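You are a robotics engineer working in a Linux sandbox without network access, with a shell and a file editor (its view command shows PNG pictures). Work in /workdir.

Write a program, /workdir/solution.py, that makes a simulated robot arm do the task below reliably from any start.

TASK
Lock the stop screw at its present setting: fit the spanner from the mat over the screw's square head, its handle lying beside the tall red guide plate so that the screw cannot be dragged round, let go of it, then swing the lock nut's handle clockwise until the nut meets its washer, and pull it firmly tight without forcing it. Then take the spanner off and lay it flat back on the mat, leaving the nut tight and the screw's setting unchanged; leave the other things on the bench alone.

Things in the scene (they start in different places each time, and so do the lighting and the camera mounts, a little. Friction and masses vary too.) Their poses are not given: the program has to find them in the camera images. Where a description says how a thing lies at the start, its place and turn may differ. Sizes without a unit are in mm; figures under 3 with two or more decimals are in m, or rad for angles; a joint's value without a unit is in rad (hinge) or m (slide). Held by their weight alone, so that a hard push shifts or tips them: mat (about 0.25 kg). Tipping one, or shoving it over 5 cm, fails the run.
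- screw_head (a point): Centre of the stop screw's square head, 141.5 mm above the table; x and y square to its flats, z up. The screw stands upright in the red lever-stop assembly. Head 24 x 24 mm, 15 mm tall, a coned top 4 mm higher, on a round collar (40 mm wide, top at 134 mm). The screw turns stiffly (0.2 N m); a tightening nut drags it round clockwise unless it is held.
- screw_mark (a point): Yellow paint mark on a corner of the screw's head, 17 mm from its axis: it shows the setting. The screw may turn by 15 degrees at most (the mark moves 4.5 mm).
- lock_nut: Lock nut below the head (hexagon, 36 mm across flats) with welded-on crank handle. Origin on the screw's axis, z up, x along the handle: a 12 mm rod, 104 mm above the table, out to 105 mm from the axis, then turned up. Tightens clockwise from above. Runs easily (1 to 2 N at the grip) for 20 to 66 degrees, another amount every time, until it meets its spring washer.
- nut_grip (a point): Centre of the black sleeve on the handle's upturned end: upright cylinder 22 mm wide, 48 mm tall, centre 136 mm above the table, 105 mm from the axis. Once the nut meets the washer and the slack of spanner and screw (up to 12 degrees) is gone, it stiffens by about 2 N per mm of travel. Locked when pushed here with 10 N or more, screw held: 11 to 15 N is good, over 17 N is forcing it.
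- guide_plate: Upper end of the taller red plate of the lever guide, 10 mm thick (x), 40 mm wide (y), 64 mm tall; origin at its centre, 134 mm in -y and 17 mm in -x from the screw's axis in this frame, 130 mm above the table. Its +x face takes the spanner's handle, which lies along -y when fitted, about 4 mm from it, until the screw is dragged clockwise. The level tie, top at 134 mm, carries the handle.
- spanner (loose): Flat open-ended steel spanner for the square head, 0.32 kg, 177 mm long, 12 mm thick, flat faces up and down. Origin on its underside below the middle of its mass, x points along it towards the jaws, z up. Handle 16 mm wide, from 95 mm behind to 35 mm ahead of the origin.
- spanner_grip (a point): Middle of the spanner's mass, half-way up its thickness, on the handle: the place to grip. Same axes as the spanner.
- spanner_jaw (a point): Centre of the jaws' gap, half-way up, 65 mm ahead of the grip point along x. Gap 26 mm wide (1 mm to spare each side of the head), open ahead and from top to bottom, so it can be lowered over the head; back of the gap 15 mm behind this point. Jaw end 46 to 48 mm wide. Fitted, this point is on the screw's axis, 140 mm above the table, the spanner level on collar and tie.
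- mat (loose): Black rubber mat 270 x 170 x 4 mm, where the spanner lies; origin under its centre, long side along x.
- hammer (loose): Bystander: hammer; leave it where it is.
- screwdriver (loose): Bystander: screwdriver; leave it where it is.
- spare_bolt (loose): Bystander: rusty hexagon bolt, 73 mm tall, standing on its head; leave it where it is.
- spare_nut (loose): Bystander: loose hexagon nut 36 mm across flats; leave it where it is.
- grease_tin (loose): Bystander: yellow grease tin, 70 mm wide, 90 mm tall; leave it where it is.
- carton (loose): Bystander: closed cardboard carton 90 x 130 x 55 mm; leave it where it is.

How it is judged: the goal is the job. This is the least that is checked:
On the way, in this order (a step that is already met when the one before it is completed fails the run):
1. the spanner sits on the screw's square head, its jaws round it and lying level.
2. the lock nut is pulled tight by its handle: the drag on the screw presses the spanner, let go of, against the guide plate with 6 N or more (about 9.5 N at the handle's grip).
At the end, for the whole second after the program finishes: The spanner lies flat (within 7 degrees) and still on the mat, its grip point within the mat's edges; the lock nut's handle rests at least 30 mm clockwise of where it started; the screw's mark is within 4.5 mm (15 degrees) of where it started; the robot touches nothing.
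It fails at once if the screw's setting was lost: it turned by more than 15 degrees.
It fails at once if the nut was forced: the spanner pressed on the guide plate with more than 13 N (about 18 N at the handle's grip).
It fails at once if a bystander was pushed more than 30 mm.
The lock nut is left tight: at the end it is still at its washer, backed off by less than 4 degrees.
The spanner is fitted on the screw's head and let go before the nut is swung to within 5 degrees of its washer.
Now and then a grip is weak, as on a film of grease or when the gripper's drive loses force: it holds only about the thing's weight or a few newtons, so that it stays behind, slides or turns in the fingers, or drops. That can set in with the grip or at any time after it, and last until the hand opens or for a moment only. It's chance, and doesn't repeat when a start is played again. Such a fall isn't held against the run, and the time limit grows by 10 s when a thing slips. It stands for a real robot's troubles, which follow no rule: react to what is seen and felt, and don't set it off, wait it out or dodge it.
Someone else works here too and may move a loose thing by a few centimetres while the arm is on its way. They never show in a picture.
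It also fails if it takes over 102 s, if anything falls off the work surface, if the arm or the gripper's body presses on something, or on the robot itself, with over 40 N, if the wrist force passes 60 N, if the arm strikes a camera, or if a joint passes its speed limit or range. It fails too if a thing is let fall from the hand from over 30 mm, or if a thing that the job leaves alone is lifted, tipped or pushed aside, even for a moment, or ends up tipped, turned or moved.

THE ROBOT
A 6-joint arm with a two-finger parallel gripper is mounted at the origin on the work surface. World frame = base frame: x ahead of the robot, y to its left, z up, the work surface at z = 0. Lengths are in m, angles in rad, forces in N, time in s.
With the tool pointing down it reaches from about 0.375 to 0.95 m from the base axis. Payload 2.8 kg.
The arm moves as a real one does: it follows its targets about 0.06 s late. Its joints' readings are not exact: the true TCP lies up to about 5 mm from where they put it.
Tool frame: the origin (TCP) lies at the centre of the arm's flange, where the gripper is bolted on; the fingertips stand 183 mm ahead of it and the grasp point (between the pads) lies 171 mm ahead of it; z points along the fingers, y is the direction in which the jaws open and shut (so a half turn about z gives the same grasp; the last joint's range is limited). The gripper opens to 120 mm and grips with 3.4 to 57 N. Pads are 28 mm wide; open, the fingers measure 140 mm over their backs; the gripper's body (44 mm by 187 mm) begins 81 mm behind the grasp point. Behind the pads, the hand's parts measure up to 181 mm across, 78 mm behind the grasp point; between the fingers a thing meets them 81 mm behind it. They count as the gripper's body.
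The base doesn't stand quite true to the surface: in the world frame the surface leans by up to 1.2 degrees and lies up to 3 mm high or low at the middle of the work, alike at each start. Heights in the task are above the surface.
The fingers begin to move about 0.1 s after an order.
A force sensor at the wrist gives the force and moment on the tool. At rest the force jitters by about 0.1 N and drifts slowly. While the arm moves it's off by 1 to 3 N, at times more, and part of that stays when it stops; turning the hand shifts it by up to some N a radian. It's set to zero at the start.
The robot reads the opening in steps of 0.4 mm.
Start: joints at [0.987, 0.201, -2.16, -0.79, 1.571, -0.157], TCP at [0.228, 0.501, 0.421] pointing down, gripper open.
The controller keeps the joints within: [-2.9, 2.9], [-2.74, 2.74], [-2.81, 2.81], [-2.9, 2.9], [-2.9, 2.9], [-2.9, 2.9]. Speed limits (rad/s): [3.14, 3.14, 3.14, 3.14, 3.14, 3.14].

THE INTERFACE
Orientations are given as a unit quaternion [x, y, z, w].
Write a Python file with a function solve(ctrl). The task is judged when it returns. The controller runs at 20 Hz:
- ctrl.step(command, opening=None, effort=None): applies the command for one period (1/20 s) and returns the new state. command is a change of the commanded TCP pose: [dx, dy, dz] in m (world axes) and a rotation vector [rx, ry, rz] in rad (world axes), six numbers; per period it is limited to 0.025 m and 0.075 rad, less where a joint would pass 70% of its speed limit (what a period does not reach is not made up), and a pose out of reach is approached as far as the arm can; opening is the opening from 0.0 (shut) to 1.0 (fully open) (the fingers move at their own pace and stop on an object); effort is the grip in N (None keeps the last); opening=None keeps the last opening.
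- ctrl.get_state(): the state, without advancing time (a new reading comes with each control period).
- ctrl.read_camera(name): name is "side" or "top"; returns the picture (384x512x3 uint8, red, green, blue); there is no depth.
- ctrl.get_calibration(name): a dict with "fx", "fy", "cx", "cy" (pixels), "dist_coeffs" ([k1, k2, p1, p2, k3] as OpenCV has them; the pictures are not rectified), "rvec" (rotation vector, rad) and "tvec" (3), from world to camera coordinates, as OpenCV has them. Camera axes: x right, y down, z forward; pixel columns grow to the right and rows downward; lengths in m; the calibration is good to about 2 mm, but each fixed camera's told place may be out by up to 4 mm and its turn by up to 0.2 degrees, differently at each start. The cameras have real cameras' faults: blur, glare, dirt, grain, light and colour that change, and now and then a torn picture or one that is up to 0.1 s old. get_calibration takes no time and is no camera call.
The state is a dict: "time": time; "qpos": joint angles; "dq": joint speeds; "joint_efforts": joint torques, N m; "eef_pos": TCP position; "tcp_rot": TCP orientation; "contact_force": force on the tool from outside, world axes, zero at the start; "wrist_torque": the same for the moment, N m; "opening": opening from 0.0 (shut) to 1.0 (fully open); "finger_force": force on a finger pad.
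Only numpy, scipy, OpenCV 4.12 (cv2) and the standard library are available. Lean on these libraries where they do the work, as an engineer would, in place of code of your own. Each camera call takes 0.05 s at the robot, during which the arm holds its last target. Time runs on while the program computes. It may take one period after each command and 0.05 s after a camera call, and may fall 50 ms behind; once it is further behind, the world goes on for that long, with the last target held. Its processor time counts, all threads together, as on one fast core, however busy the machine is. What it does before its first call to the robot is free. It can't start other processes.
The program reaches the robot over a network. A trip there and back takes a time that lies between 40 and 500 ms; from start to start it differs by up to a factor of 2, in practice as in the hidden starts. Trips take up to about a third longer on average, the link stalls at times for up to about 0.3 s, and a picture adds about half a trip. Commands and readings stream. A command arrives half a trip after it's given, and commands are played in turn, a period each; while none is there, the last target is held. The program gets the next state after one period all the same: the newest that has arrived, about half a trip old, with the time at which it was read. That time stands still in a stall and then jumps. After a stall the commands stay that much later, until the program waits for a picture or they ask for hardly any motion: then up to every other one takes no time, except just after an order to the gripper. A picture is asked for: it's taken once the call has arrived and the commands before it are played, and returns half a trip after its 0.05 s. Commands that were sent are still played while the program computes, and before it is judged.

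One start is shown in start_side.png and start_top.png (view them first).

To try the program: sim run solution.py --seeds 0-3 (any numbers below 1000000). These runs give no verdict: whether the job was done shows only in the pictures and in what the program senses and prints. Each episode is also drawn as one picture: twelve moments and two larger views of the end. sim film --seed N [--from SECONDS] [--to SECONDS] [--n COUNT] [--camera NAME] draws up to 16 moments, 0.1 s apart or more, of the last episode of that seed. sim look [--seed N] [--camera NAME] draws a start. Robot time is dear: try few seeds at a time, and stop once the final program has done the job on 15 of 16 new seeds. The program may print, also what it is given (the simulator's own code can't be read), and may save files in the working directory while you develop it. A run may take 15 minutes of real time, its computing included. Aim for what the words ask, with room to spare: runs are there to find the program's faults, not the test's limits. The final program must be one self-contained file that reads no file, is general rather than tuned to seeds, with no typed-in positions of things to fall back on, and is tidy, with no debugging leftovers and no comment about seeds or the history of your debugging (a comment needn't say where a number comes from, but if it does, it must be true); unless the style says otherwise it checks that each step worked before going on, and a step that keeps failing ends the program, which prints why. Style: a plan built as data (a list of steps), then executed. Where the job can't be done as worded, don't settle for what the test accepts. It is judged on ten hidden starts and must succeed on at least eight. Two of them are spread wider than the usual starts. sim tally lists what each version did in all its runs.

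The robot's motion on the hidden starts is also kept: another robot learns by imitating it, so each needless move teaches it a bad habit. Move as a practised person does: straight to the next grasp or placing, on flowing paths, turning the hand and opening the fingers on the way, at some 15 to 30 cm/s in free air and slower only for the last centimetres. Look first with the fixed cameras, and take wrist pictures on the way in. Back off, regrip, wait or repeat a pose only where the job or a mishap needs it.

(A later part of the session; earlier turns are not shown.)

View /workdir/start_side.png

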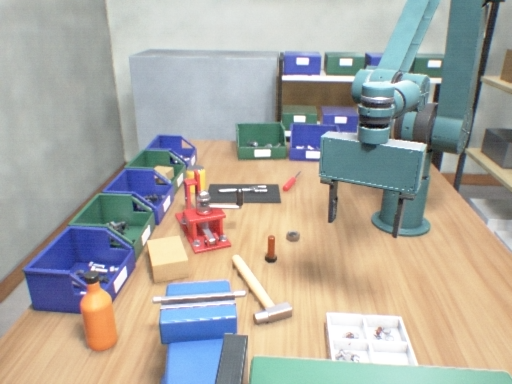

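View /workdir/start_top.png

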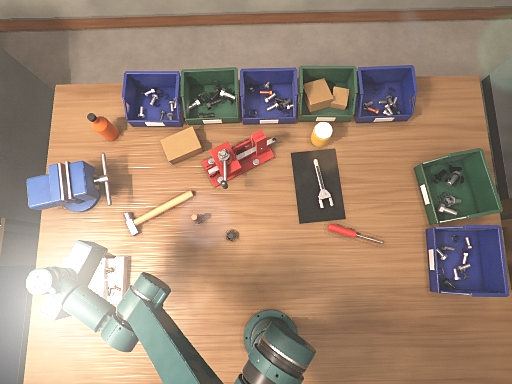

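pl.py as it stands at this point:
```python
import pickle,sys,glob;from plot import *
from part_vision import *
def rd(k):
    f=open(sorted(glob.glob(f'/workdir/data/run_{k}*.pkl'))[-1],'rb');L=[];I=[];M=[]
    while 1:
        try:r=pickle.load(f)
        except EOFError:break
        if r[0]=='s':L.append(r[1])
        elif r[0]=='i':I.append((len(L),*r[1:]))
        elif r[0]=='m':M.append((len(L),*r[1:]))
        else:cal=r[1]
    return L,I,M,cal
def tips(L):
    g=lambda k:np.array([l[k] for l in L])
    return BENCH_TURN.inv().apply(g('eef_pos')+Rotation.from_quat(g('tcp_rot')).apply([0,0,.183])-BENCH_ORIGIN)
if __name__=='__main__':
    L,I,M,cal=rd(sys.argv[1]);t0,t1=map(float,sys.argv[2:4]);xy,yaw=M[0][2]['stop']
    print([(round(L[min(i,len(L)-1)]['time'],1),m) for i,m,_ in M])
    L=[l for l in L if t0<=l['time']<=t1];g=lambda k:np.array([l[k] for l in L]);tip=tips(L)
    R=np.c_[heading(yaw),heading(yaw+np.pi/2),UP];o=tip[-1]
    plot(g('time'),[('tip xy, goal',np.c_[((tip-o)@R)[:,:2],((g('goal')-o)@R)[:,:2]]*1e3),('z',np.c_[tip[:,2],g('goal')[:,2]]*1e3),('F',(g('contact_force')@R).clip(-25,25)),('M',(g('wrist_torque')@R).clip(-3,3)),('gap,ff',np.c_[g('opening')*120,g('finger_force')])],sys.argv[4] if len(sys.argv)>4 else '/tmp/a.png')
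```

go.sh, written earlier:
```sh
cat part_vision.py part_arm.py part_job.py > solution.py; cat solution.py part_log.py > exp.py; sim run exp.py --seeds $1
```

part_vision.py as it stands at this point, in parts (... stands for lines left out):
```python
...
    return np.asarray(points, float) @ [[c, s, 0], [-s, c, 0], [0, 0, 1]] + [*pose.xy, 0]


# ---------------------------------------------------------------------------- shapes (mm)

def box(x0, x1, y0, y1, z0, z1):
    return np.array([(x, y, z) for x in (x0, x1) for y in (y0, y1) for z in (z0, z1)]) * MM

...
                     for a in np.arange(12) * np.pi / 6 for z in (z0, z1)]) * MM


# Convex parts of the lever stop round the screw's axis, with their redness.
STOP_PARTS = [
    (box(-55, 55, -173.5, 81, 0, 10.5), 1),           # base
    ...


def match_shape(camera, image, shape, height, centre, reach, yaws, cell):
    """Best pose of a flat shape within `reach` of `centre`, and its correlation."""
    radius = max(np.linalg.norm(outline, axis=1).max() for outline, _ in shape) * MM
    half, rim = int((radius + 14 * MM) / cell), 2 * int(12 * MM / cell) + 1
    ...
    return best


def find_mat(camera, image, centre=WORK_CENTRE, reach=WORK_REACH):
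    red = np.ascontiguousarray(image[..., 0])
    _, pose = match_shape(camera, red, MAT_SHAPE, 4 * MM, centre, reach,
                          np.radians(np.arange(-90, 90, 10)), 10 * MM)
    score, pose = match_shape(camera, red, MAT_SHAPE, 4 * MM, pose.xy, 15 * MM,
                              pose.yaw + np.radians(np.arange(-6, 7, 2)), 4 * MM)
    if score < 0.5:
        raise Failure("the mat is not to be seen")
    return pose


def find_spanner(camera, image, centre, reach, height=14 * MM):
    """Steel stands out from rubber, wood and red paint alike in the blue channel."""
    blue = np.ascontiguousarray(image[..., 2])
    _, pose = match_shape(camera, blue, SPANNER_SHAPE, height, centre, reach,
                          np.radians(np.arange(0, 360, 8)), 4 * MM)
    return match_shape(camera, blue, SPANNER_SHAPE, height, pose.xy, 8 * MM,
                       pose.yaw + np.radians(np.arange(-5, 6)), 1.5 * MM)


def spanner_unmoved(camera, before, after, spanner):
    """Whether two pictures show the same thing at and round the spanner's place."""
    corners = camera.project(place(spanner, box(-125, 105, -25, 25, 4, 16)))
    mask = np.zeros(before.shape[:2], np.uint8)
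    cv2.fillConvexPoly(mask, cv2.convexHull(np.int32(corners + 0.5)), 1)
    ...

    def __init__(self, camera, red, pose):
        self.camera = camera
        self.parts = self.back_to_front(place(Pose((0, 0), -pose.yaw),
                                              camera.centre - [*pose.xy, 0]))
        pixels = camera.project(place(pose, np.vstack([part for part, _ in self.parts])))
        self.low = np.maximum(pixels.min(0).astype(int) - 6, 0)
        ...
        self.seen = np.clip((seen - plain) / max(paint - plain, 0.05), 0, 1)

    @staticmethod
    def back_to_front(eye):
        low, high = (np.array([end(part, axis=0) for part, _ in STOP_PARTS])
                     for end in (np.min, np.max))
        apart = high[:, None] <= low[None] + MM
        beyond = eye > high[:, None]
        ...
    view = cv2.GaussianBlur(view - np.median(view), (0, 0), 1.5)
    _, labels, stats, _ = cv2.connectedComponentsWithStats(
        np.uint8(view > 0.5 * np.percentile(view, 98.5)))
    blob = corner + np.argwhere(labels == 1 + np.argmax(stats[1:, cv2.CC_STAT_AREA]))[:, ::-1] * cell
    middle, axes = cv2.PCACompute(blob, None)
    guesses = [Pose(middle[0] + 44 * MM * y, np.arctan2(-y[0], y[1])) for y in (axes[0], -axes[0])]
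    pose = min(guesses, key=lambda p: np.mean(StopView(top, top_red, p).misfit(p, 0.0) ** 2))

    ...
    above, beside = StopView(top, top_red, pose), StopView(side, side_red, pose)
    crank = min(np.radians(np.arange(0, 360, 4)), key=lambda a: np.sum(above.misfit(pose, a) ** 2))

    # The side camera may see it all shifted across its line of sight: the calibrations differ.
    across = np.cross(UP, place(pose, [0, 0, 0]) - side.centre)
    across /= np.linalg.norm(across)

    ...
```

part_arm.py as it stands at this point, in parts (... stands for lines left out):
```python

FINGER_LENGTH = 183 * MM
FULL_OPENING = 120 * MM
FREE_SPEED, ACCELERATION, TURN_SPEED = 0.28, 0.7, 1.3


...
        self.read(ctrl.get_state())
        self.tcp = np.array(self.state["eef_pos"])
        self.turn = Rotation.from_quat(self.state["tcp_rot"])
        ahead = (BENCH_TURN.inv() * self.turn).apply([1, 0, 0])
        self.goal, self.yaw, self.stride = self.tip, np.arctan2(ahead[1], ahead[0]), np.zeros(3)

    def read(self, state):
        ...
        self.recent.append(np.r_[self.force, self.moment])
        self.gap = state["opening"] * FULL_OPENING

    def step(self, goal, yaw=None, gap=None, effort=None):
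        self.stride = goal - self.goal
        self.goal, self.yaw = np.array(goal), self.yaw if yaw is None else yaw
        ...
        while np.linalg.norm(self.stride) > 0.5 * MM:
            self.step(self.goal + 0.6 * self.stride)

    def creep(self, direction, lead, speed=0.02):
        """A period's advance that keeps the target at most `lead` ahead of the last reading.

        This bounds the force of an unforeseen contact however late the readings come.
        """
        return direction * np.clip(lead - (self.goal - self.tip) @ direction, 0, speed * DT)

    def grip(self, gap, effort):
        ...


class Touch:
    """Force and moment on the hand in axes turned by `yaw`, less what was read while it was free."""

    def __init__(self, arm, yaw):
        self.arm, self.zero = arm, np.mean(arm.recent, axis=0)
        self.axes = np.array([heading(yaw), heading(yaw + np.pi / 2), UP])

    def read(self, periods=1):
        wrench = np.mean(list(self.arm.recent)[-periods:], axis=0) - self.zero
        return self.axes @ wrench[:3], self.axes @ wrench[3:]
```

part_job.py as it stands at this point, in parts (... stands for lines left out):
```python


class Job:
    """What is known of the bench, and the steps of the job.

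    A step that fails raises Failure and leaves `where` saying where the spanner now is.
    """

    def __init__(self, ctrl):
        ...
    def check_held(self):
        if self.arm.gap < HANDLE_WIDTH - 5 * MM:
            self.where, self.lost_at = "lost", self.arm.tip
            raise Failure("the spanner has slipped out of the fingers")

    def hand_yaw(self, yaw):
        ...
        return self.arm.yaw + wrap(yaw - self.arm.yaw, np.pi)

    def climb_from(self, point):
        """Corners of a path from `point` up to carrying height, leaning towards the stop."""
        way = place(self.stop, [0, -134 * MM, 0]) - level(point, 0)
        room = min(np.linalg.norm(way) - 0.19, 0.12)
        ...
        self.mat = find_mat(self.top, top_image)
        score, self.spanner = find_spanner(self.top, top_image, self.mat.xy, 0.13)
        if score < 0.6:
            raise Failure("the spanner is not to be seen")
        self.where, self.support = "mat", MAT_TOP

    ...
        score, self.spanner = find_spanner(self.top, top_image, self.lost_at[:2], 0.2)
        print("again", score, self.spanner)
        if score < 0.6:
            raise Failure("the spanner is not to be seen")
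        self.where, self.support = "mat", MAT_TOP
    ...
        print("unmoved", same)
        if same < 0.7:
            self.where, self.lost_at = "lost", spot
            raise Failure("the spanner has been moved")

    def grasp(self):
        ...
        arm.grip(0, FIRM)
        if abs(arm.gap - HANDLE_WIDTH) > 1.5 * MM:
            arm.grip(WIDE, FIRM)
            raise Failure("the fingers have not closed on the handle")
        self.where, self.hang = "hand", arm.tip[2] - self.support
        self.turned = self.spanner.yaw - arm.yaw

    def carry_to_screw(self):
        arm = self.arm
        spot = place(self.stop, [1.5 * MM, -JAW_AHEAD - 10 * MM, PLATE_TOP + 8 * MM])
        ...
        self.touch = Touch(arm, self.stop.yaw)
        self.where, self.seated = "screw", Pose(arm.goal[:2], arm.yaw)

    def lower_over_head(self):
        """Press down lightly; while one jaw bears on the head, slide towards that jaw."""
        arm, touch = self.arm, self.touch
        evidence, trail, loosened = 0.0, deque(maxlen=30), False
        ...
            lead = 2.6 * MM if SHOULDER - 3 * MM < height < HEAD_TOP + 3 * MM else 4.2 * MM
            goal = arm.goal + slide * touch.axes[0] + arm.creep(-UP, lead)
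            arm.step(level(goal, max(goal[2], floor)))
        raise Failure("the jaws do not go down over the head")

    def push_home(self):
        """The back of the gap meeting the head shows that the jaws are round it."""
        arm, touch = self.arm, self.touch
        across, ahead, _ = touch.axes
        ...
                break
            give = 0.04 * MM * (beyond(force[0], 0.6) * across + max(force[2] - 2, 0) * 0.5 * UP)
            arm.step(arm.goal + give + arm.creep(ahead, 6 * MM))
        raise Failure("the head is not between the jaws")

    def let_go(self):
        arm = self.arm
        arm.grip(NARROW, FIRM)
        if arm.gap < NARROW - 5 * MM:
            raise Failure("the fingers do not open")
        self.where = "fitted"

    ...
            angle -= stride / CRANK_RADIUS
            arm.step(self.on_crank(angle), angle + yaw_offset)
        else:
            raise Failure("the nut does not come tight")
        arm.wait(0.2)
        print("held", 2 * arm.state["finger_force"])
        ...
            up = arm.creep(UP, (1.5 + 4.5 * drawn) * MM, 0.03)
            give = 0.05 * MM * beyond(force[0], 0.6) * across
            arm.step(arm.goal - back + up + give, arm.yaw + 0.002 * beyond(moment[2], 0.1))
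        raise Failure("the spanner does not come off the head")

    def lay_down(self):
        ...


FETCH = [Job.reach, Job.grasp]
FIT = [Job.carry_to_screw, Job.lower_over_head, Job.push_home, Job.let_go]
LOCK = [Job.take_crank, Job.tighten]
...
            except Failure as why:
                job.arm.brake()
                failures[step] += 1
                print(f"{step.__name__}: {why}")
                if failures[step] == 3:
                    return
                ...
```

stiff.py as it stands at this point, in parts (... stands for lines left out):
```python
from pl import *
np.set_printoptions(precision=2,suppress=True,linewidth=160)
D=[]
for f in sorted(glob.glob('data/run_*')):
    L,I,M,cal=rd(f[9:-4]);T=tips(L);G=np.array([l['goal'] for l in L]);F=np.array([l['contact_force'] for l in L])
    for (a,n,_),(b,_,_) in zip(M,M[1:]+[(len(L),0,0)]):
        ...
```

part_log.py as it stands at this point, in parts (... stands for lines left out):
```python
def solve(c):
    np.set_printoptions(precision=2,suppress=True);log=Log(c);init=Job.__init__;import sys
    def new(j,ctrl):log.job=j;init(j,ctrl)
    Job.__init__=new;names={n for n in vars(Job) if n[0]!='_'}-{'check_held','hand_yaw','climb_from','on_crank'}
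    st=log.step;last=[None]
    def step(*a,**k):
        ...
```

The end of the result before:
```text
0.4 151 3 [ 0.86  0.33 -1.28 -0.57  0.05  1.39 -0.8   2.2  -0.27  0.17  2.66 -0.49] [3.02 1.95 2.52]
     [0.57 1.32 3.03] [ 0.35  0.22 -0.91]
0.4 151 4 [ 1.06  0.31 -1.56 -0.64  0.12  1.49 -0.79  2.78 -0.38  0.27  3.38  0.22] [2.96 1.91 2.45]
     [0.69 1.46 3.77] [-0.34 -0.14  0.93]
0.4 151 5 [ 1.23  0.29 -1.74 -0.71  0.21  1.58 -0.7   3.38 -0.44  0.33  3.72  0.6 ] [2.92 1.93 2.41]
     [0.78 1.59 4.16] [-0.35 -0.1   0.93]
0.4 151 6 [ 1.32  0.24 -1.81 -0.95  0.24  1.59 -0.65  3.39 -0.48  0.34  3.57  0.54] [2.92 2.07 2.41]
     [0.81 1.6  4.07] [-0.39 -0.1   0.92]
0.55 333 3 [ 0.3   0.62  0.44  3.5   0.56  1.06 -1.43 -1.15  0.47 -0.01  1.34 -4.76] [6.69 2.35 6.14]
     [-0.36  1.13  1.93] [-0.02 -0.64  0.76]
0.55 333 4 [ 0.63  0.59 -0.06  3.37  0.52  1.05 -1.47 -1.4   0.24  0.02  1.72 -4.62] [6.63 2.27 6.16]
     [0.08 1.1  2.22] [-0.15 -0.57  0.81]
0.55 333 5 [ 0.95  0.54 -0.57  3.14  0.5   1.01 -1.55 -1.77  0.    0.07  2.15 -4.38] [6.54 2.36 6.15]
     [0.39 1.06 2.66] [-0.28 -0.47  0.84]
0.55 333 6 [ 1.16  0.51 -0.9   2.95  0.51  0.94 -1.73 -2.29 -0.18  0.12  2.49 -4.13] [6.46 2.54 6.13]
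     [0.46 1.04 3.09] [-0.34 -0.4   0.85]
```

```bash
cd /workdir; python3 - <<'E'
s=open('part_vision.py').read()
s=s.replace('''def find_mat(camera, image, centre=WORK_CENTRE, reach=WORK_REACH):
''','''def find_mat(camera, image, centre, reach):
    """Correlation and pose of the mat, which is darkest against the wood in the red channel."""
''').replace('''    score, pose = match_shape(camera, red, MAT_SHAPE, 4 * MM, pose.xy, 15 * MM,
                              pose.yaw + np.radians(np.arange(-6, 7, 2)), 4 * MM)
    if score < 0.5:
        raise Failure("the mat is not to be seen")
    return pose
''','''    return match_shape(camera, red, MAT_SHAPE, 4 * MM, pose.xy, 15 * MM,
                       pose.yaw + np.radians(np.arange(-6, 7, 2)), 4 * MM)
''').replace('''def find_spanner(camera, image, centre, reach, height=14 * MM):
    """Steel stands out from rubber, wood and red paint alike in the blue channel."""
    blue = np.ascontiguousarray(image[..., 2])
''','''def find_spanner(camera, image, centre, reach, support):
    """Correlation and pose of the spanner, which outshines rubber, wood and paint in blue."""
    blue, height = np.ascontiguousarray(image[..., 2]), support + 10 * MM
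''').replace('''def spanner_unmoved(camera, before, after, spanner):
    """Whether two pictures show the same thing at and round the spanner's place."""
    corners = camera.project(place(spanner, box(-125, 105, -25, 25, 4, 16)))''','''def likeness(camera, before, after, spanner):
    """How well two pictures agree in their detail at and round the spanner's place."""
    corners = camera.project(place(spanner, box(-125, 105, -25, 25, 4, 16)))''')
s=s.replace('''"""Best pose of a flat shape within `reach` of `centre`, and its correlation."""''','''"""Correlation and pose of the best match for a flat shape within `reach` of `centre`."""''')
s=s.replace('''

# ---------------------------------------------------------------------------- shapes''','''

def local(pose, points):
    """Points of the bench frame, in the frame of `pose`."""
    return place(Pose((0, 0), -pose.yaw), np.asarray(points) - [*pose.xy, 0])


def level(point, height):
    return np.array([point[0], point[1], height])


def bearing(point):
    return np.arctan2(point[1], point[0])


def beyond(value, margin):
    """What is left of `value` outside +-`margin`."""
    return value - np.clip(value, -margin, margin)


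# ---------------------------------------------------------------------------- shapes''')
s=s.replace('''self.back_to_front(place(Pose((0, 0), -pose.yaw),
                                              camera.centre - [*pose.xy, 0]))''','self.back_to_front(local(pose, camera.centre))')
s=s.replace('''    def back_to_front(eye):
''','''    def back_to_front(eye):
        """The stop's parts in an order in which none is drawn over one that hides it."""
''')
s=s.replace('''    blob = corner + np.argwhere(labels == 1 + np.argmax(stats[1:, cv2.CC_STAT_AREA]))[:, ::-1] * cell
    middle, axes = cv2.PCACompute(blob, None)
''','''    largest = 1 + np.argmax(stats[1:, cv2.CC_STAT_AREA])
    middle, axes = cv2.PCACompute(corner + np.argwhere(labels == largest)[:, ::-1] * cell, None)
''')
s=s.replace('''    # The side camera may see it all shifted across its line of sight: the calibrations differ.
''','''    # The side camera may see it all shifted across its line of sight, since both calibrations
    # are a little out. The shift is fitted too, and the difference is split.
''')
s=s.replace("# Convex parts of the lever stop round the screw's axis, with their redness.","# Convex parts of the lever stop round the screw's axis, as they look, with their redness.")
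open('part_vision.py','w').write(s)

s=open('part_arm.py').read()
s=s.replace("FREE_SPEED, ACCELERATION, TURN_SPEED = 0.28, 0.7, 1.3","FREE_SPEED, ACCELERATION, TURN_SPEED = 0.28, 0.7, 1.25\nWRIST_RANGE = 2.8")
s=s.replace("ahead = (BENCH_TURN.inv() * self.turn).apply([1, 0, 0])\n        self.goal, self.yaw, self.stride = self.tip, np.arctan2(ahead[1], ahead[0]), np.zeros(3)",
"self.goal, self.stride = self.tip, np.zeros(3)\n        self.yaw = bearing((BENCH_TURN.inv() * self.turn).apply([1, 0, 0]))\n        self.wrist_zero = self.state[\"qpos\"][5] - bearing(self.goal) + self.yaw")
s=s.replace('''    def step(self, goal''','''    def wrist(self, point, yaw):
        """Roughly the last joint's angle with the hand at `point` and `yaw`."""
        return self.wrist_zero + bearing(point) - yaw

    def nearest_yaw(self, point, yaw, period):
        """The least turn within the wrist's range that gives `yaw`, give or take `period`."""
        return min(wrap(yaw) + period * np.arange(-2, 3), key=lambda option: abs(option - self.yaw)
                   + 100 * abs(beyond(self.wrist(point, option), WRIST_RANGE)))

    def step(self, goal''')
s=s.replace("def creep(self, direction, lead, speed=0.02):","def creep(self, direction, lead):").replace("0, speed * DT)","0, 0.18 * lead)")
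s=s.replace('''"""Force and moment on the hand in axes turned by `yaw`, less what was read while it was free."""''','''"""Force and moment on the hand in axes turned by `yaw`, zeroed on the latest readings."""''')
s=s.replace('''    def read(self, periods=1):
        wrench = np.mean(list(self.arm.recent)[-periods:], axis=0) - self.zero''','''    def read(self):
        wrench = (self.arm.recent[-1] + self.arm.recent[-2]) / 2 - self.zero''')
open('part_arm.py','w').write(s)
E
cat > part_job.py <<'E'


# ---------------------------------------------------------------------------- the job

MAT_TOP, BRIDGE_TOP, SEAT = 4 * MM, 84 * MM, 134 * MM
SHOULDER, HEAD_TOP, PLATE_TOP = 149 * MM, 153 * MM, 162 * MM
CARRY_HEIGHT = 195 * MM
INNER_REACH = 0.42            # paths keep this far from the arm's base
SENSOR_HEIGHT = 208 * MM      # from the fingertips up to the point the moment is read about
TIP_CLEARANCE = 2 * MM        # fingertips above the spanner's underside
GRIP_BEHIND = 4 * MM          # pads behind the grip point, clear of the jaw end's flanks
JAW_AHEAD = 65 * MM + GRIP_BEHIND
HANDLE_WIDTH = 16 * MM
CRANK_RADIUS = 105 * MM
TIGHT_FORCE = 13.0
FIRM, LIGHT = 57.0, 8.0                             # grips
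WIDE, NARROW, ROUND_SLEEVE = 70 * MM, 46 * MM, 25 * MM   # openings


class Job:
    """What is known of the bench, and the steps of the job.

    A step that fails raises Failure, and leaves `where` saying where the spanner now is.
    """

    def __init__(self, ctrl):
        self.arm = Arm(ctrl)
        self.top, self.side = Camera(ctrl, "top"), Camera(ctrl, "side")
        self.where, self.tight = "unseen", False
        self.stop = self.mat = self.spanner = None   # poses
        self.crank = self.crank_start = None         # angles within the stop
        self.side_image = None                       # taken when the spanner was last located
        self.support = MAT_TOP                       # height of what the spanner lies on
        self.behind = GRIP_BEHIND                    # from the grip point back to the pads
        self.hang = TIP_CLEARANCE                    # from the fingertips down to its underside
        self.turned = 0.0                            # its yaw less the hand's
        self.last_held = None                        # where the hand last had it, or sought it
        self.seated = None                           # the hand's pose with it on the screw
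        self.touch = None

    # ---- helpers

    def check_held(self):
        arm = self.arm
        if arm.gap > HANDLE_WIDTH - 5 * MM:
            self.last_held = arm.tip
            return
        places = [("screw", self.seated, SEAT), ("mat", self.spanner, MAT_TOP)]
        self.where = next((name for name, pose, height in places if pose is not None
                           and np.linalg.norm(self.last_held[:2] - pose.xy) < 30 * MM
                           and 0 < self.last_held[2] - height + 5 * MM < 55 * MM), "lost")
        if self.where == "mat" and self.tight:
            self.where = "lost"
        raise Failure("the spanner has slipped out of the fingers")

    def climb(self, point):
        """Corners of a path from `point` up to carrying height, leaning towards the stop."""
        if point[2] >= CARRY_HEIGHT:
            return []
        way = place(self.stop, [0, -134 * MM, 0]) - level(point, 0)
        room = min(np.linalg.norm(way) - 0.19, 0.12)
        if room < 0.04 or point[2] > 0.1:
            return [level(point, CARRY_HEIGHT)]
        return [level(point, 0.11), level(point + room * way / np.linalg.norm(way), CARRY_HEIGHT)]

    def route(self, target):
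        """Corners of a path to `target` over the stop and round the arm's base."""
        start = self.arm.goal
        if np.linalg.norm((target - start)[:2]) < 35 * MM:
            return [target]
        up, down = [start, *self.climb(start)], [*self.climb(target)[::-1], target]
        line = np.linspace(up[-1], down[0], 21)
        radii = np.linalg.norm(line[:, :2], axis=1)
        i = np.argmin(radii)
        if radii[i] < INNER_REACH and 2 < i < 18:
            up.append(level(line[i] * (INNER_REACH + 0.01) / radii[i], line[i, 2]))
        return up[1:] + down

    def body_clearance(self, spot, yaw):
        """Gap between the gripper's body and the stop's tall parts, with the tips at `spot`."""
        crank = [place(Pose((0, 0), self.crank), post(x, 0, 11, 160, 160)) for x in (45, 75, 105)]
        points = place(self.stop, np.vstack([part for part, _ in STOP_PARTS] + crank))
        points = local(Pose(spot[:2], yaw), points[points[:, 2] > spot[2] + 88 * MM])
        return np.min(np.max(np.abs(points[:, :2]) - [22 * MM, 94 * MM], axis=1), initial=1.0)

    def settle(self, touch):
        """Bear down in a light grip, so that a spanner that has slipped comes to lie level."""
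        arm, heights = self.arm, deque(maxlen=8)
        arm.step(level(arm.goal, arm.tip[2] - MM), effort=LIGHT)
        for _ in range(80):
            heights.append(arm.tip[2])
            if len(heights) == heights.maxlen and np.ptp(heights) < 0.5 * MM:
                break
            force, _ = touch.read()
            give = 0.04 * MM * beyond(force[0], 0.6) * touch.axes[0]
            arm.step(arm.goal + give + arm.creep(-UP, 2.6 * MM))
        arm.step(level(arm.goal, arm.tip[2] + 0.5 * MM), effort=FIRM)

    # ---- looking

    def survey(self):
        top_image, self.side_image = self.top.picture(3), self.side.picture(3)
        self.stop, self.crank = find_stop(self.top, top_image, self.side, self.side_image)
        self.crank_start = self.crank
        score, self.mat = find_mat(self.top, top_image, WORK_CENTRE, WORK_REACH)
        if score < 0.5:
            raise Failure("the mat is not to be seen")
        score, self.spanner = find_spanner(self.top, top_image, self.mat.xy, 0.14, MAT_TOP)
        if score < 0.6:
            raise Failure("the spanner is not to be seen")
        self.where = "mat"

    def update_mat(self, image):
        score, mat = find_mat(self.top, image, self.mat.xy, 0.07)
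        if score > 0.65:
            self.mat = mat

    def step_aside(self):
        """Take the arm out of the top camera's view of the place last worked at."""
        arm = self.arm
        arm.grip(max(arm.gap, NARROW), FIRM)
        spot = level(0.5 * heading(min(bearing(self.last_held) + 0.75, 1.15)), 0.22)
        arm.travel(self.route(spot), arm.nearest_yaw(spot, arm.yaw, np.pi))

    def find_again(self):
        top_image, self.side_image = self.top.picture(3), self.side.picture(3)
        self.update_mat(top_image)
        searches = [(0.0, self.last_held[:2], 0.25)] + [
            (support, place(self.stop, [0, -60 * MM, 0])[:2], 0.1) for support in (BRIDGE_TOP, SEAT)]
        (score, spanner), support = max(
            ((find_spanner(self.top, top_image, centre, reach, support), support)
             for support, centre, reach in searches), key=lambda found: found[0][0])
        if score < 0.5:
            raise Failure("the spanner is not to be seen")
        self.spanner, self.support, self.where = spanner, support, "astray"
        ends = local(self.mat, place(spanner, [[-70 * MM, 0, 0], [60 * MM, 0, 0]]))
        jaw = local(self.stop, place(spanner, [65 * MM, 0, 0]))
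        if support == 0 and np.all(np.abs(ends[:, :2]) < [145 * MM, 95 * MM]):
            self.support, self.where = MAT_TOP, "mat"
        elif (support == SEAT and self.seated and np.linalg.norm(jaw) < 30 * MM
              and abs(wrap(spanner.yaw - self.stop.yaw - np.pi / 2)) < 0.15):
            self.where = "screw"

    def find_crank_again(self):
        _, self.crank = find_stop(self.top, self.top.picture(3), self.side, self.side.picture(3))

    # ---- fetching the spanner

    def reach(self):
        arm, spanner = self.arm, self.spanner
        for self.behind in np.r_[GRIP_BEHIND, np.arange(20, 81, 15) * MM]:
            spot = place(spanner, [-self.behind, 0, self.support])
            if self.body_clearance(spot, spanner.yaw) > 6 * MM:
                break
        else:
            self.where = "lost"
            raise Failure("the spanner lies too near the stop for the hand to get at it")

        def turning(yaw):
            at_screw = wrap(self.stop.yaw + np.pi / 2 - spanner.yaw + yaw)
            wrist = np.array([arm.wrist(spot, yaw), arm.wrist(self.stop.xy, at_screw)])
            return (abs(yaw - arm.yaw) + abs(at_screw - yaw)
                    + np.abs(beyond(wrist, WRIST_RANGE)) @ [1000, 100])

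        yaw = min(wrap(spanner.yaw) + np.pi * np.arange(-1, 2), key=turning)
        hover = spot + (40 if self.where == "mat" else 55) * MM * UP
        arm.travel(self.route(hover), yaw, (0, 0.8), gap=WIDE)
        self.last_held, self.turned = spot, spanner.yaw - yaw
        if not any(likeness(self.side, self.side_image, self.side.picture(), spanner) > 0.72
                   for _ in range(2)) and self.where == "mat":
            self.where = "lost"
            raise Failure("the spanner has been moved")

    def grasp(self):
        arm, lying_flat = self.arm, self.where == "mat"
        arm.travel([level(arm.goal, self.support + (15 if lying_flat else 45) * MM)], end_speed=0.015)
        touch = Touch(arm, arm.yaw)
        while arm.goal[2] > self.support + TIP_CLEARANCE - 0.5 * MM:
            arm.step(arm.goal + arm.creep(-UP, 3.8 * MM))
            if touch.read()[0][2] > 5:
                arm.travel([level(arm.goal, arm.tip[2] + TIP_CLEARANCE)])
                break
        arm.grip(0, FIRM)
        if not -1.5 * MM < arm.gap - HANDLE_WIDTH < (1.5 if lying_flat else 30) * MM:
            self.where = "lost"
            raise Failure("the fingers have not closed on the handle")
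        self.hang = arm.tip[2] - self.support
        self.where = "hand"
        if lying_flat and not self.tight and (self.behind > GRIP_BEHIND or self.hang > 6 * MM):
            raise Failure("the spanner could not be gripped squarely at its middle")

    # ---- fitting it

    def carry_to_screw(self):
        """Stop short of the head, and a little wide of the guide plate."""
        arm = self.arm
        spot = place(self.stop, [1.5 * MM, -JAW_AHEAD - 11 * MM, PLATE_TOP + 8 * MM])
        yaw = arm.nearest_yaw(spot, self.stop.yaw + np.pi / 2 - self.turned, 2 * np.pi)
        self.seated = Pose(spot[:2], yaw)
        arm.travel(self.route(spot), yaw, (0.2, 0.9), end_speed=0.015, watch=self.check_held)
        for _ in range(9):
            arm.step(arm.goal - 0.6 * MM * UP)
        self.touch, self.where = Touch(arm, self.stop.yaw), "screw"

    def lower_over_head(self):
        """Press down lightly; while one jaw bears on the head, slide towards that jaw."""
        arm, touch = self.arm, self.touch
        floor, side, trail = SEAT + self.hang + MM, 0.0, deque(maxlen=30)
        for _ in range(240):
            self.check_held()
            self.seated = Pose(arm.tip[:2], arm.yaw)
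            height = arm.tip[2] - self.hang
            force, moment = touch.read()
            if height < SEAT + 3.5 * MM and arm.goal[2] < floor + 0.1 * MM and force[2] < 8:
                return
            trail.append(arm.tip)
            stuck = len(trail) == trail.maxlen and np.ptp(trail, axis=0).max() < 0.7 * MM
            if stuck or height < SHOULDER - 6 * MM and force[2] > 8:
                self.settle(touch)
                if arm.tip[2] - self.hang < SHOULDER - 4 * MM:
                    self.hang = arm.tip[2] - SEAT
                    return
                break
            push = force[0]
            if force[2] > 2 and height > SHOULDER - 6 * MM:
                side = 0.8 * side - SENSOR_HEIGHT * force[0] - moment[1]
                on_plate = moment[0] < SENSOR_HEIGHT * force[1] - 20 * MM * force[2]
                push += force[2] * (1.0 if on_plate else np.sign(side))
            slide = np.clip(0.06 * MM * beyond(push, 0.6), -0.35 * MM, 0.35 * MM)
            lead = 2.6 * MM if SHOULDER - 3 * MM < height < HEAD_TOP + 3 * MM else 4.2 * MM
            goal = arm.goal + slide * touch.axes[0] + arm.creep(-UP, lead)
            arm.step(level(goal, max(goal[2], floor)))
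        raise Failure("the jaws do not go down over the head")

    def push_home(self):
        """The back of the gap meeting the head shows that the jaws are round it."""
        arm, touch = self.arm, self.touch
        across, ahead, _ = touch.axes
        start = arm.tip
        for _ in range(100):
            self.check_held()
            force, _ = touch.read()
            rubbing = 0.8 * max(abs(force[0]), abs(force[2]))
            if -force[1] > 3 + rubbing:
                arm.travel([arm.goal - ((arm.goal - arm.tip) @ ahead + 2.5 * MM) * ahead])
                self.seated = Pose(arm.goal[:2], arm.yaw)
                return
            if (arm.tip - start) @ ahead > 24 * MM:
                break
            give = 0.04 * MM * (beyond(force[0], 0.6) * across + 0.5 * max(force[2] - 2, 0) * UP)
            arm.step(arm.goal + give + arm.creep(ahead, 6 * MM))
        raise Failure("the head is not between the jaws")

    def let_go(self):
        self.arm.grip(NARROW, FIRM)
        if self.arm.gap < NARROW - 5 * MM:
            raise Failure("the fingers do not open")
        self.where = "fitted"

    # ---- locking the nut

    def on_crank(self, angle):
        return place(self.stop, CRANK_RADIUS * heading(angle) + 122 * MM * UP)

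    def take_crank(self):
        """Close loosely round the sleeve, so that it can turn and slide between the pads."""
        arm = self.arm
        spot = self.on_crank(self.crank)
        yaw = arm.nearest_yaw(spot, self.stop.yaw + self.crank, np.pi)
        if arm.wrist(spot, yaw) > WRIST_RANGE - np.radians(60):
            yaw += np.pi
        arm.travel(self.route(spot), yaw, (0.2, 0.75), gap=NARROW)
        self.last_held = spot
        arm.grip(ROUND_SLEEVE, FIRM)
        if abs(arm.gap - ROUND_SLEEVE) > 3 * MM:
            raise Failure("the fingers have not closed round the crank's sleeve")

    def tighten(self):
        """Swing the crank, the target never further ahead than would just pull the nut tight."""
        arm, angle, stride, felt = self.arm, self.crank, 0.0, False
        yaw_offset = arm.yaw - angle
        for _ in range(400):
            reached = angle + wrap(bearing(local(self.stop, arm.tip)) - angle)
            swung = self.crank_start - reached
            # One pad takes the whole pull, and the reading is the mean of the two.
            by_pad = 2 * arm.state["finger_force"] / np.cos(arm.yaw - yaw_offset - angle)
            by_wrist = arm.moment @ heading(self.stop.yaw + reached) / SENSOR_HEIGHT
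            pull = max(by_pad, by_wrist - 2)
            felt = felt or pull > 0.5
            if pull > TIGHT_FORCE - 0.7:
                break
            if arm.gap > ROUND_SLEEVE + 6 * MM:
                raise Failure("the fingers give way")
            if self.crank - reached > np.radians(15) and not felt:
                raise Failure("the crank is not felt between the fingers")
            if swung > np.radians(95):
                raise Failure("the nut does not meet its washer")
            room = ((TIGHT_FORCE + 0.5 - pull) / 1.4 + 0.3 * pull) * MM - (reached - angle) * CRANK_RADIUS
            surely_free = (np.radians(20) - self.crank_start + angle) * CRANK_RADIUS
            stride = min(max(0.6 * room, 0.3 * surely_free, 0.1 * MM * (room > -2 * MM)),
                         stride + MM, 5 * MM)
            angle -= stride / CRANK_RADIUS
            spot = self.on_crank(angle)
            arm.step(spot, max(angle + yaw_offset, arm.wrist(spot, WRIST_RANGE)))
        else:
            raise Failure("the nut does not come tight")
        if swung < np.radians(18):
            raise Failure("the crank is blocked short of the washer")
        arm.wait(0.2)
        print(f"nut swung {np.degrees(swung):.0f} degrees, pulled with "
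              f"{2 * arm.state['finger_force']:.1f} N")
        arm.grip(NARROW, FIRM)
        self.crank, self.tight, self.where = reached, True, "screw"
        dragged = place(self.seated, [0, 0, 0]) - 2 * MM * heading(self.stop.yaw)
        self.seated = Pose(dragged[:2], self.seated.yaw - np.radians(1.7))

    # ---- putting the spanner back

    def regrip(self):
        arm = self.arm
        if arm.gap < NARROW - 5 * MM:
            arm.grip(NARROW, FIRM)
        arm.travel(self.route(level(self.seated.xy, SEAT)), self.seated.yaw, (0.25, 0.8))
        self.update_mat(self.top.picture())
        arm.wait(0.15)
        self.touch, self.last_held = Touch(arm, self.stop.yaw), arm.goal
        arm.grip(0, LIGHT)
        if arm.gap < HANDLE_WIDTH - 5 * MM:
            self.where = "lost"
            raise Failure("the spanner is not on the screw")
        self.hang, self.behind = max(arm.tip[2] - SEAT, 0), GRIP_BEHIND

    def draw_off(self):
        """Slide the spanner back, away from the plate and up: lifted straight, it would jam."""
        arm, touch = self.arm, self.touch
        across, ahead, _ = touch.axes
        start, end = arm.tip, place(self.stop, [0, -94 * MM, 0])   # pads 6 mm from the plate
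        drawn = 0.0
        arm.step(arm.goal, effort=FIRM)
        for _ in range(140):
            self.check_held()
            if arm.tip[2] - self.hang > SHOULDER:
                self.where = "hand"
                return
            force, moment = touch.read()
            gained = np.clip((start - arm.tip) @ ahead / (16 * MM), drawn, 1) - drawn
            drawn += gained
            ease = np.clip(min(1.3 - abs(force[0]) / 7, 4 - np.linalg.norm(force) / 9), 0, 1)
            back = np.clip((arm.goal - end) @ ahead, 0, 1.3 * MM * ease)
            aside = 0.05 * MM * beyond(force[0], 0.6) + 1.5 * MM * gained
            if drawn > 0.5:
                up = arm.creep(UP, 6 * MM) * ease
            else:
                up = 0.025 * MM * (force[2] + 2) * UP
            arm.step(arm.goal - back * ahead + aside * across + up,
                     arm.yaw + 0.002 * beyond(moment[2], 0.1) + 0.015 * gained)
        raise Failure("the spanner does not come off the head")

    def lay_down(self):
        arm = self.arm
        yaw = arm.nearest_yaw(self.mat.xy, self.mat.yaw, np.pi)
        spot = place(Pose(self.mat.xy, yaw + self.turned),
                     [10 * MM - self.behind, 0, MAT_TOP + self.hang])
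        arm.travel(self.route(spot + 14 * MM * UP), yaw, (0.15, 0.75), end_speed=0.015,
                   watch=self.check_held)
        for _ in range(8):
            arm.step(arm.goal - 0.8 * MM * UP)
        touch = Touch(arm, yaw)
        while touch.read()[0][2] < 2.2 and arm.tip[2] > MAT_TOP - 3 * MM:
            self.check_held()
            arm.step(arm.goal + arm.creep(-UP, 3.5 * MM))
        if arm.tip[2] - spot[2] > 3 * MM:
            self.settle(touch)
        arm.step(level(arm.goal, arm.tip[2]))
        arm.grip(NARROW, FIRM)
        self.where = "lost"
        if abs(arm.tip[2] - spot[2]) > 4 * MM:
            raise Failure("the spanner has not met the mat at the height expected")
        if self.tight:
            self.where = "laid"

    def withdraw(self):
        self.arm.travel([self.arm.goal + 0.07 * UP])
        self.where = "mat"


FETCH = [Job.reach, Job.grasp]
FIT = [Job.carry_to_screw, Job.lower_over_head, Job.push_home, Job.let_go]
LOCK = [Job.take_crank, Job.tighten]
PUT_BACK = [Job.regrip, Job.draw_off, Job.lay_down]
SEEK = [Job.step_aside, Job.find_again]

# The steps to take, by where the spanner is and whether the nut is tight. Without a mishap,
# the first plan is the whole job but for lifting the hand away.
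PLANS = {
    ("unseen", False): [Job.survey, *FETCH, *FIT, *LOCK, *PUT_BACK],
    ("mat", False): [*FETCH, *FIT, *LOCK, *PUT_BACK],
    ("fitted", False): [Job.step_aside, Job.find_crank_again, *LOCK, *PUT_BACK],
    ("laid", True): [Job.withdraw],
    ("mat", True): [],
    **{(where, tight): steps for tight in (False, True) for where, steps in [
        ("screw", PUT_BACK), ("hand", [Job.lay_down]), ("astray", [*FETCH, Job.lay_down]),
        ("lost", SEEK)]},
}
TRIES = 4


def solve(ctrl):
    job, failures = Job(ctrl), Counter()
    while plan := PLANS[job.where, job.tight]:
        for step in plan:
            try:
                step(job)
            except Failure as why:
                job.arm.brake()
                failures[step] += 1
                print(f"{step.__name__}: {why}")
                if failures[step] == TRIES:
                    print(f"giving up: {step.__name__} has failed {TRIES} times")
                    return
                break
    print("done")
E
sed -i "s/{'check_held','hand_yaw','climb_from','on_crank'}/{'check_held','climb','route','body_clearance','update_mat','on_crank','settle'}/" part_log.py
cat >> part_log.py <<'E'
_lk=likeness
def likeness(*a):
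    r=_lk(*a);print('likeness %.2f'%r);return r
_fs=find_spanner
def find_spanner(*a):
    r=_fs(*a);print('spanner %.2f'%r[0],r[1].xy*1e3,round(np.degrees(r[1].yaw)),a[-1]);return r
E
cat > diag.py <<'E'
from pl import *
np.set_printoptions(precision=1,suppress=True,linewidth=200)
for f in sorted(glob.glob('data/run_*'),key=lambda f:__import__('os').path.getmtime(f))[-int(sys.argv[1]):]:
    L,I,M,cal=rd(f[9:-4]);T=tips(L);g=lambda k:np.array([l[k] for l in L]);F=g('contact_force');Mo=g('wrist_torque');t=g('time');xy,yaw=M[0][2]['stop'];R=np.c_[heading(yaw),heading(yaw+np.pi/2),UP]
    o=f[9:-4]+' yaw%d q6[%.1f %.1f]'%(np.degrees(yaw),g('qpos')[:,5].min(),g('qpos')[:,5].max())
    ff=g('finger_force');gap=g('opening')*120
    for (a,n,_),(b,_,_) in zip(M,M[1:]+[(len(L),0,0)]):
        if b-a<2:continue
        o+=' | %s %.1f'%(n[:5],t[b-1]-t[a])
        if n=='draw_off':
            f0=(F[a:b]-F[a-14:a-9].mean(0))@R;m0=(Mo[a:b]-Mo[a-14:a-9].mean(0))@R;p=(m0[:,2]+.072*f0[:,0])/.134;o+=' plate[%.1f %.1f] Fy%.0f'%(p.min(),p.max(),f0[:,1].max())
        if n=='lower_over_head':
            f0=(F[a:b]-F[a-5:a].mean(0))@R;o+=' Fx%.0f Fz%.0f'%(abs(f0[:,0]).max(),f0[:,2].max())
        if n=='let_go':o+=' %s'%((T[b-1]-[*xy,0])@R*1e3)
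        if n=='lay_down':o+=' z%.1f'%(T[b-1,2]*1e3)
        if n in('carry_to_screw','lower_over_head','push_home','draw_off','lay_down') and b-a>22 and ff[a+7:b-14].min()<45:o+=' DIP@%.1f'%t[a+7+np.argmax(ff[a+7:b-14]<45)]
    print(o)
E
bash go.sh 12-15; python3 diag.py 4
```

```text
seed 12: ran (35.96 s, 0.35 s of it while the program computed)
  peaks (forces smoothed over 0.04 s; joint_speed as a share of its limit): {'wrist_N': 36.19, 'joint_speed': 0.55}
  printed:
    KEY 23355_25014
    spanner 0.94 [ 486.25 -289.25] 174 0.004
    likeness 0.97
    nut swung 35 degrees, pulled with 13.2 N
    draw_off: the spanner has slipped out of the fingers
    done
seed 13: ran (39.29 s, 0.36 s of it while the program computed)
  peaks (forces smoothed over 0.04 s; joint_speed as a share of its limit): {'wrist_N': 23.78, 'joint_speed': 0.55}
  printed:
    KEY 159150_25014
    spanner 0.93 [ 518.25 -252.25] 169 0.004
    likeness 0.98
    nut swung 67 degrees, pulled with 12.7 N
    done
seed 14: ran (38.65 s, 0.35 s of it while the program computed)
  peaks (forces smoothed over 0.04 s; joint_speed as a share of its limit): {'wrist_N': 22.73, 'joint_speed': 0.54}
  printed:
    KEY 87672_25014
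    spanner 0.92 [ 501.75 -413.75] 168 0.004
    likeness 0.96
    nut swung 47 degrees, pulled with 13.5 N
    draw_off: the spanner has slipped out of the fingers
    done
seed 15: ran (41.38 s, 0.33 s of it while the program computed)
  peaks (forces smoothed over 0.04 s; joint_speed as a share of its limit): {'wrist_N': 43.21, 'joint_speed': 0.56}
  printed:
    KEY 174697_25014
    spanner 0.93 [ 493.25 -419.75] 187 0.004
    likeness 0.77
    nut swung 39 degrees, pulled with 13.1 N
    done
seed 12 drawn, picture: /workdir/pics/film_40_12.png
seed 13 drawn, picture: /workdir/pics/film_40_13.png
seed 14 drawn, picture: /workdir/pics/film_40_14.png
seed 15 drawn, picture: /workdir/pics/film_40_15.png
4 run
159150_25014 yaw-7 q6[-0.4 2.5] | reach 3.6 | grasp 2.7 | carry 2.9 | lower 3.7 Fx1 Fz1 | push_ 1.1 | let_g 0.4 [  1.  -73.8 136.3] | take_ 2.3 | tight 7.5 | regri 2.7 | draw_ 2.4 plate[-3.2 0.5] Fy17 | lay_d 4.9 z4.1 | withd 0.6
174697_25014 yaw6 q6[-1.0 2.0] | reach 4.2 | grasp 2.6 | carry 3.3 | lower 4.9 Fx12 Fz15 | push_ 1.2 | let_g 0.5 [  2.5 -78.3 140.3] | take_ 2.0 | tight 3.2 | regri 2.4 | draw_ 4.4 plate[-10.6 10.0] Fy15 | lay_d 7.9 z5.4 DIP@35.0 | withd 0.6
Traceback (most recent call last):
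  File "/workdir/diag.py", line 9, in <module>
    o+=' | %s %.1f'%(n[:5],t[b-1]-t[a])
                     ~^^^^
TypeError: 'NoneType' object is not subscriptable
```

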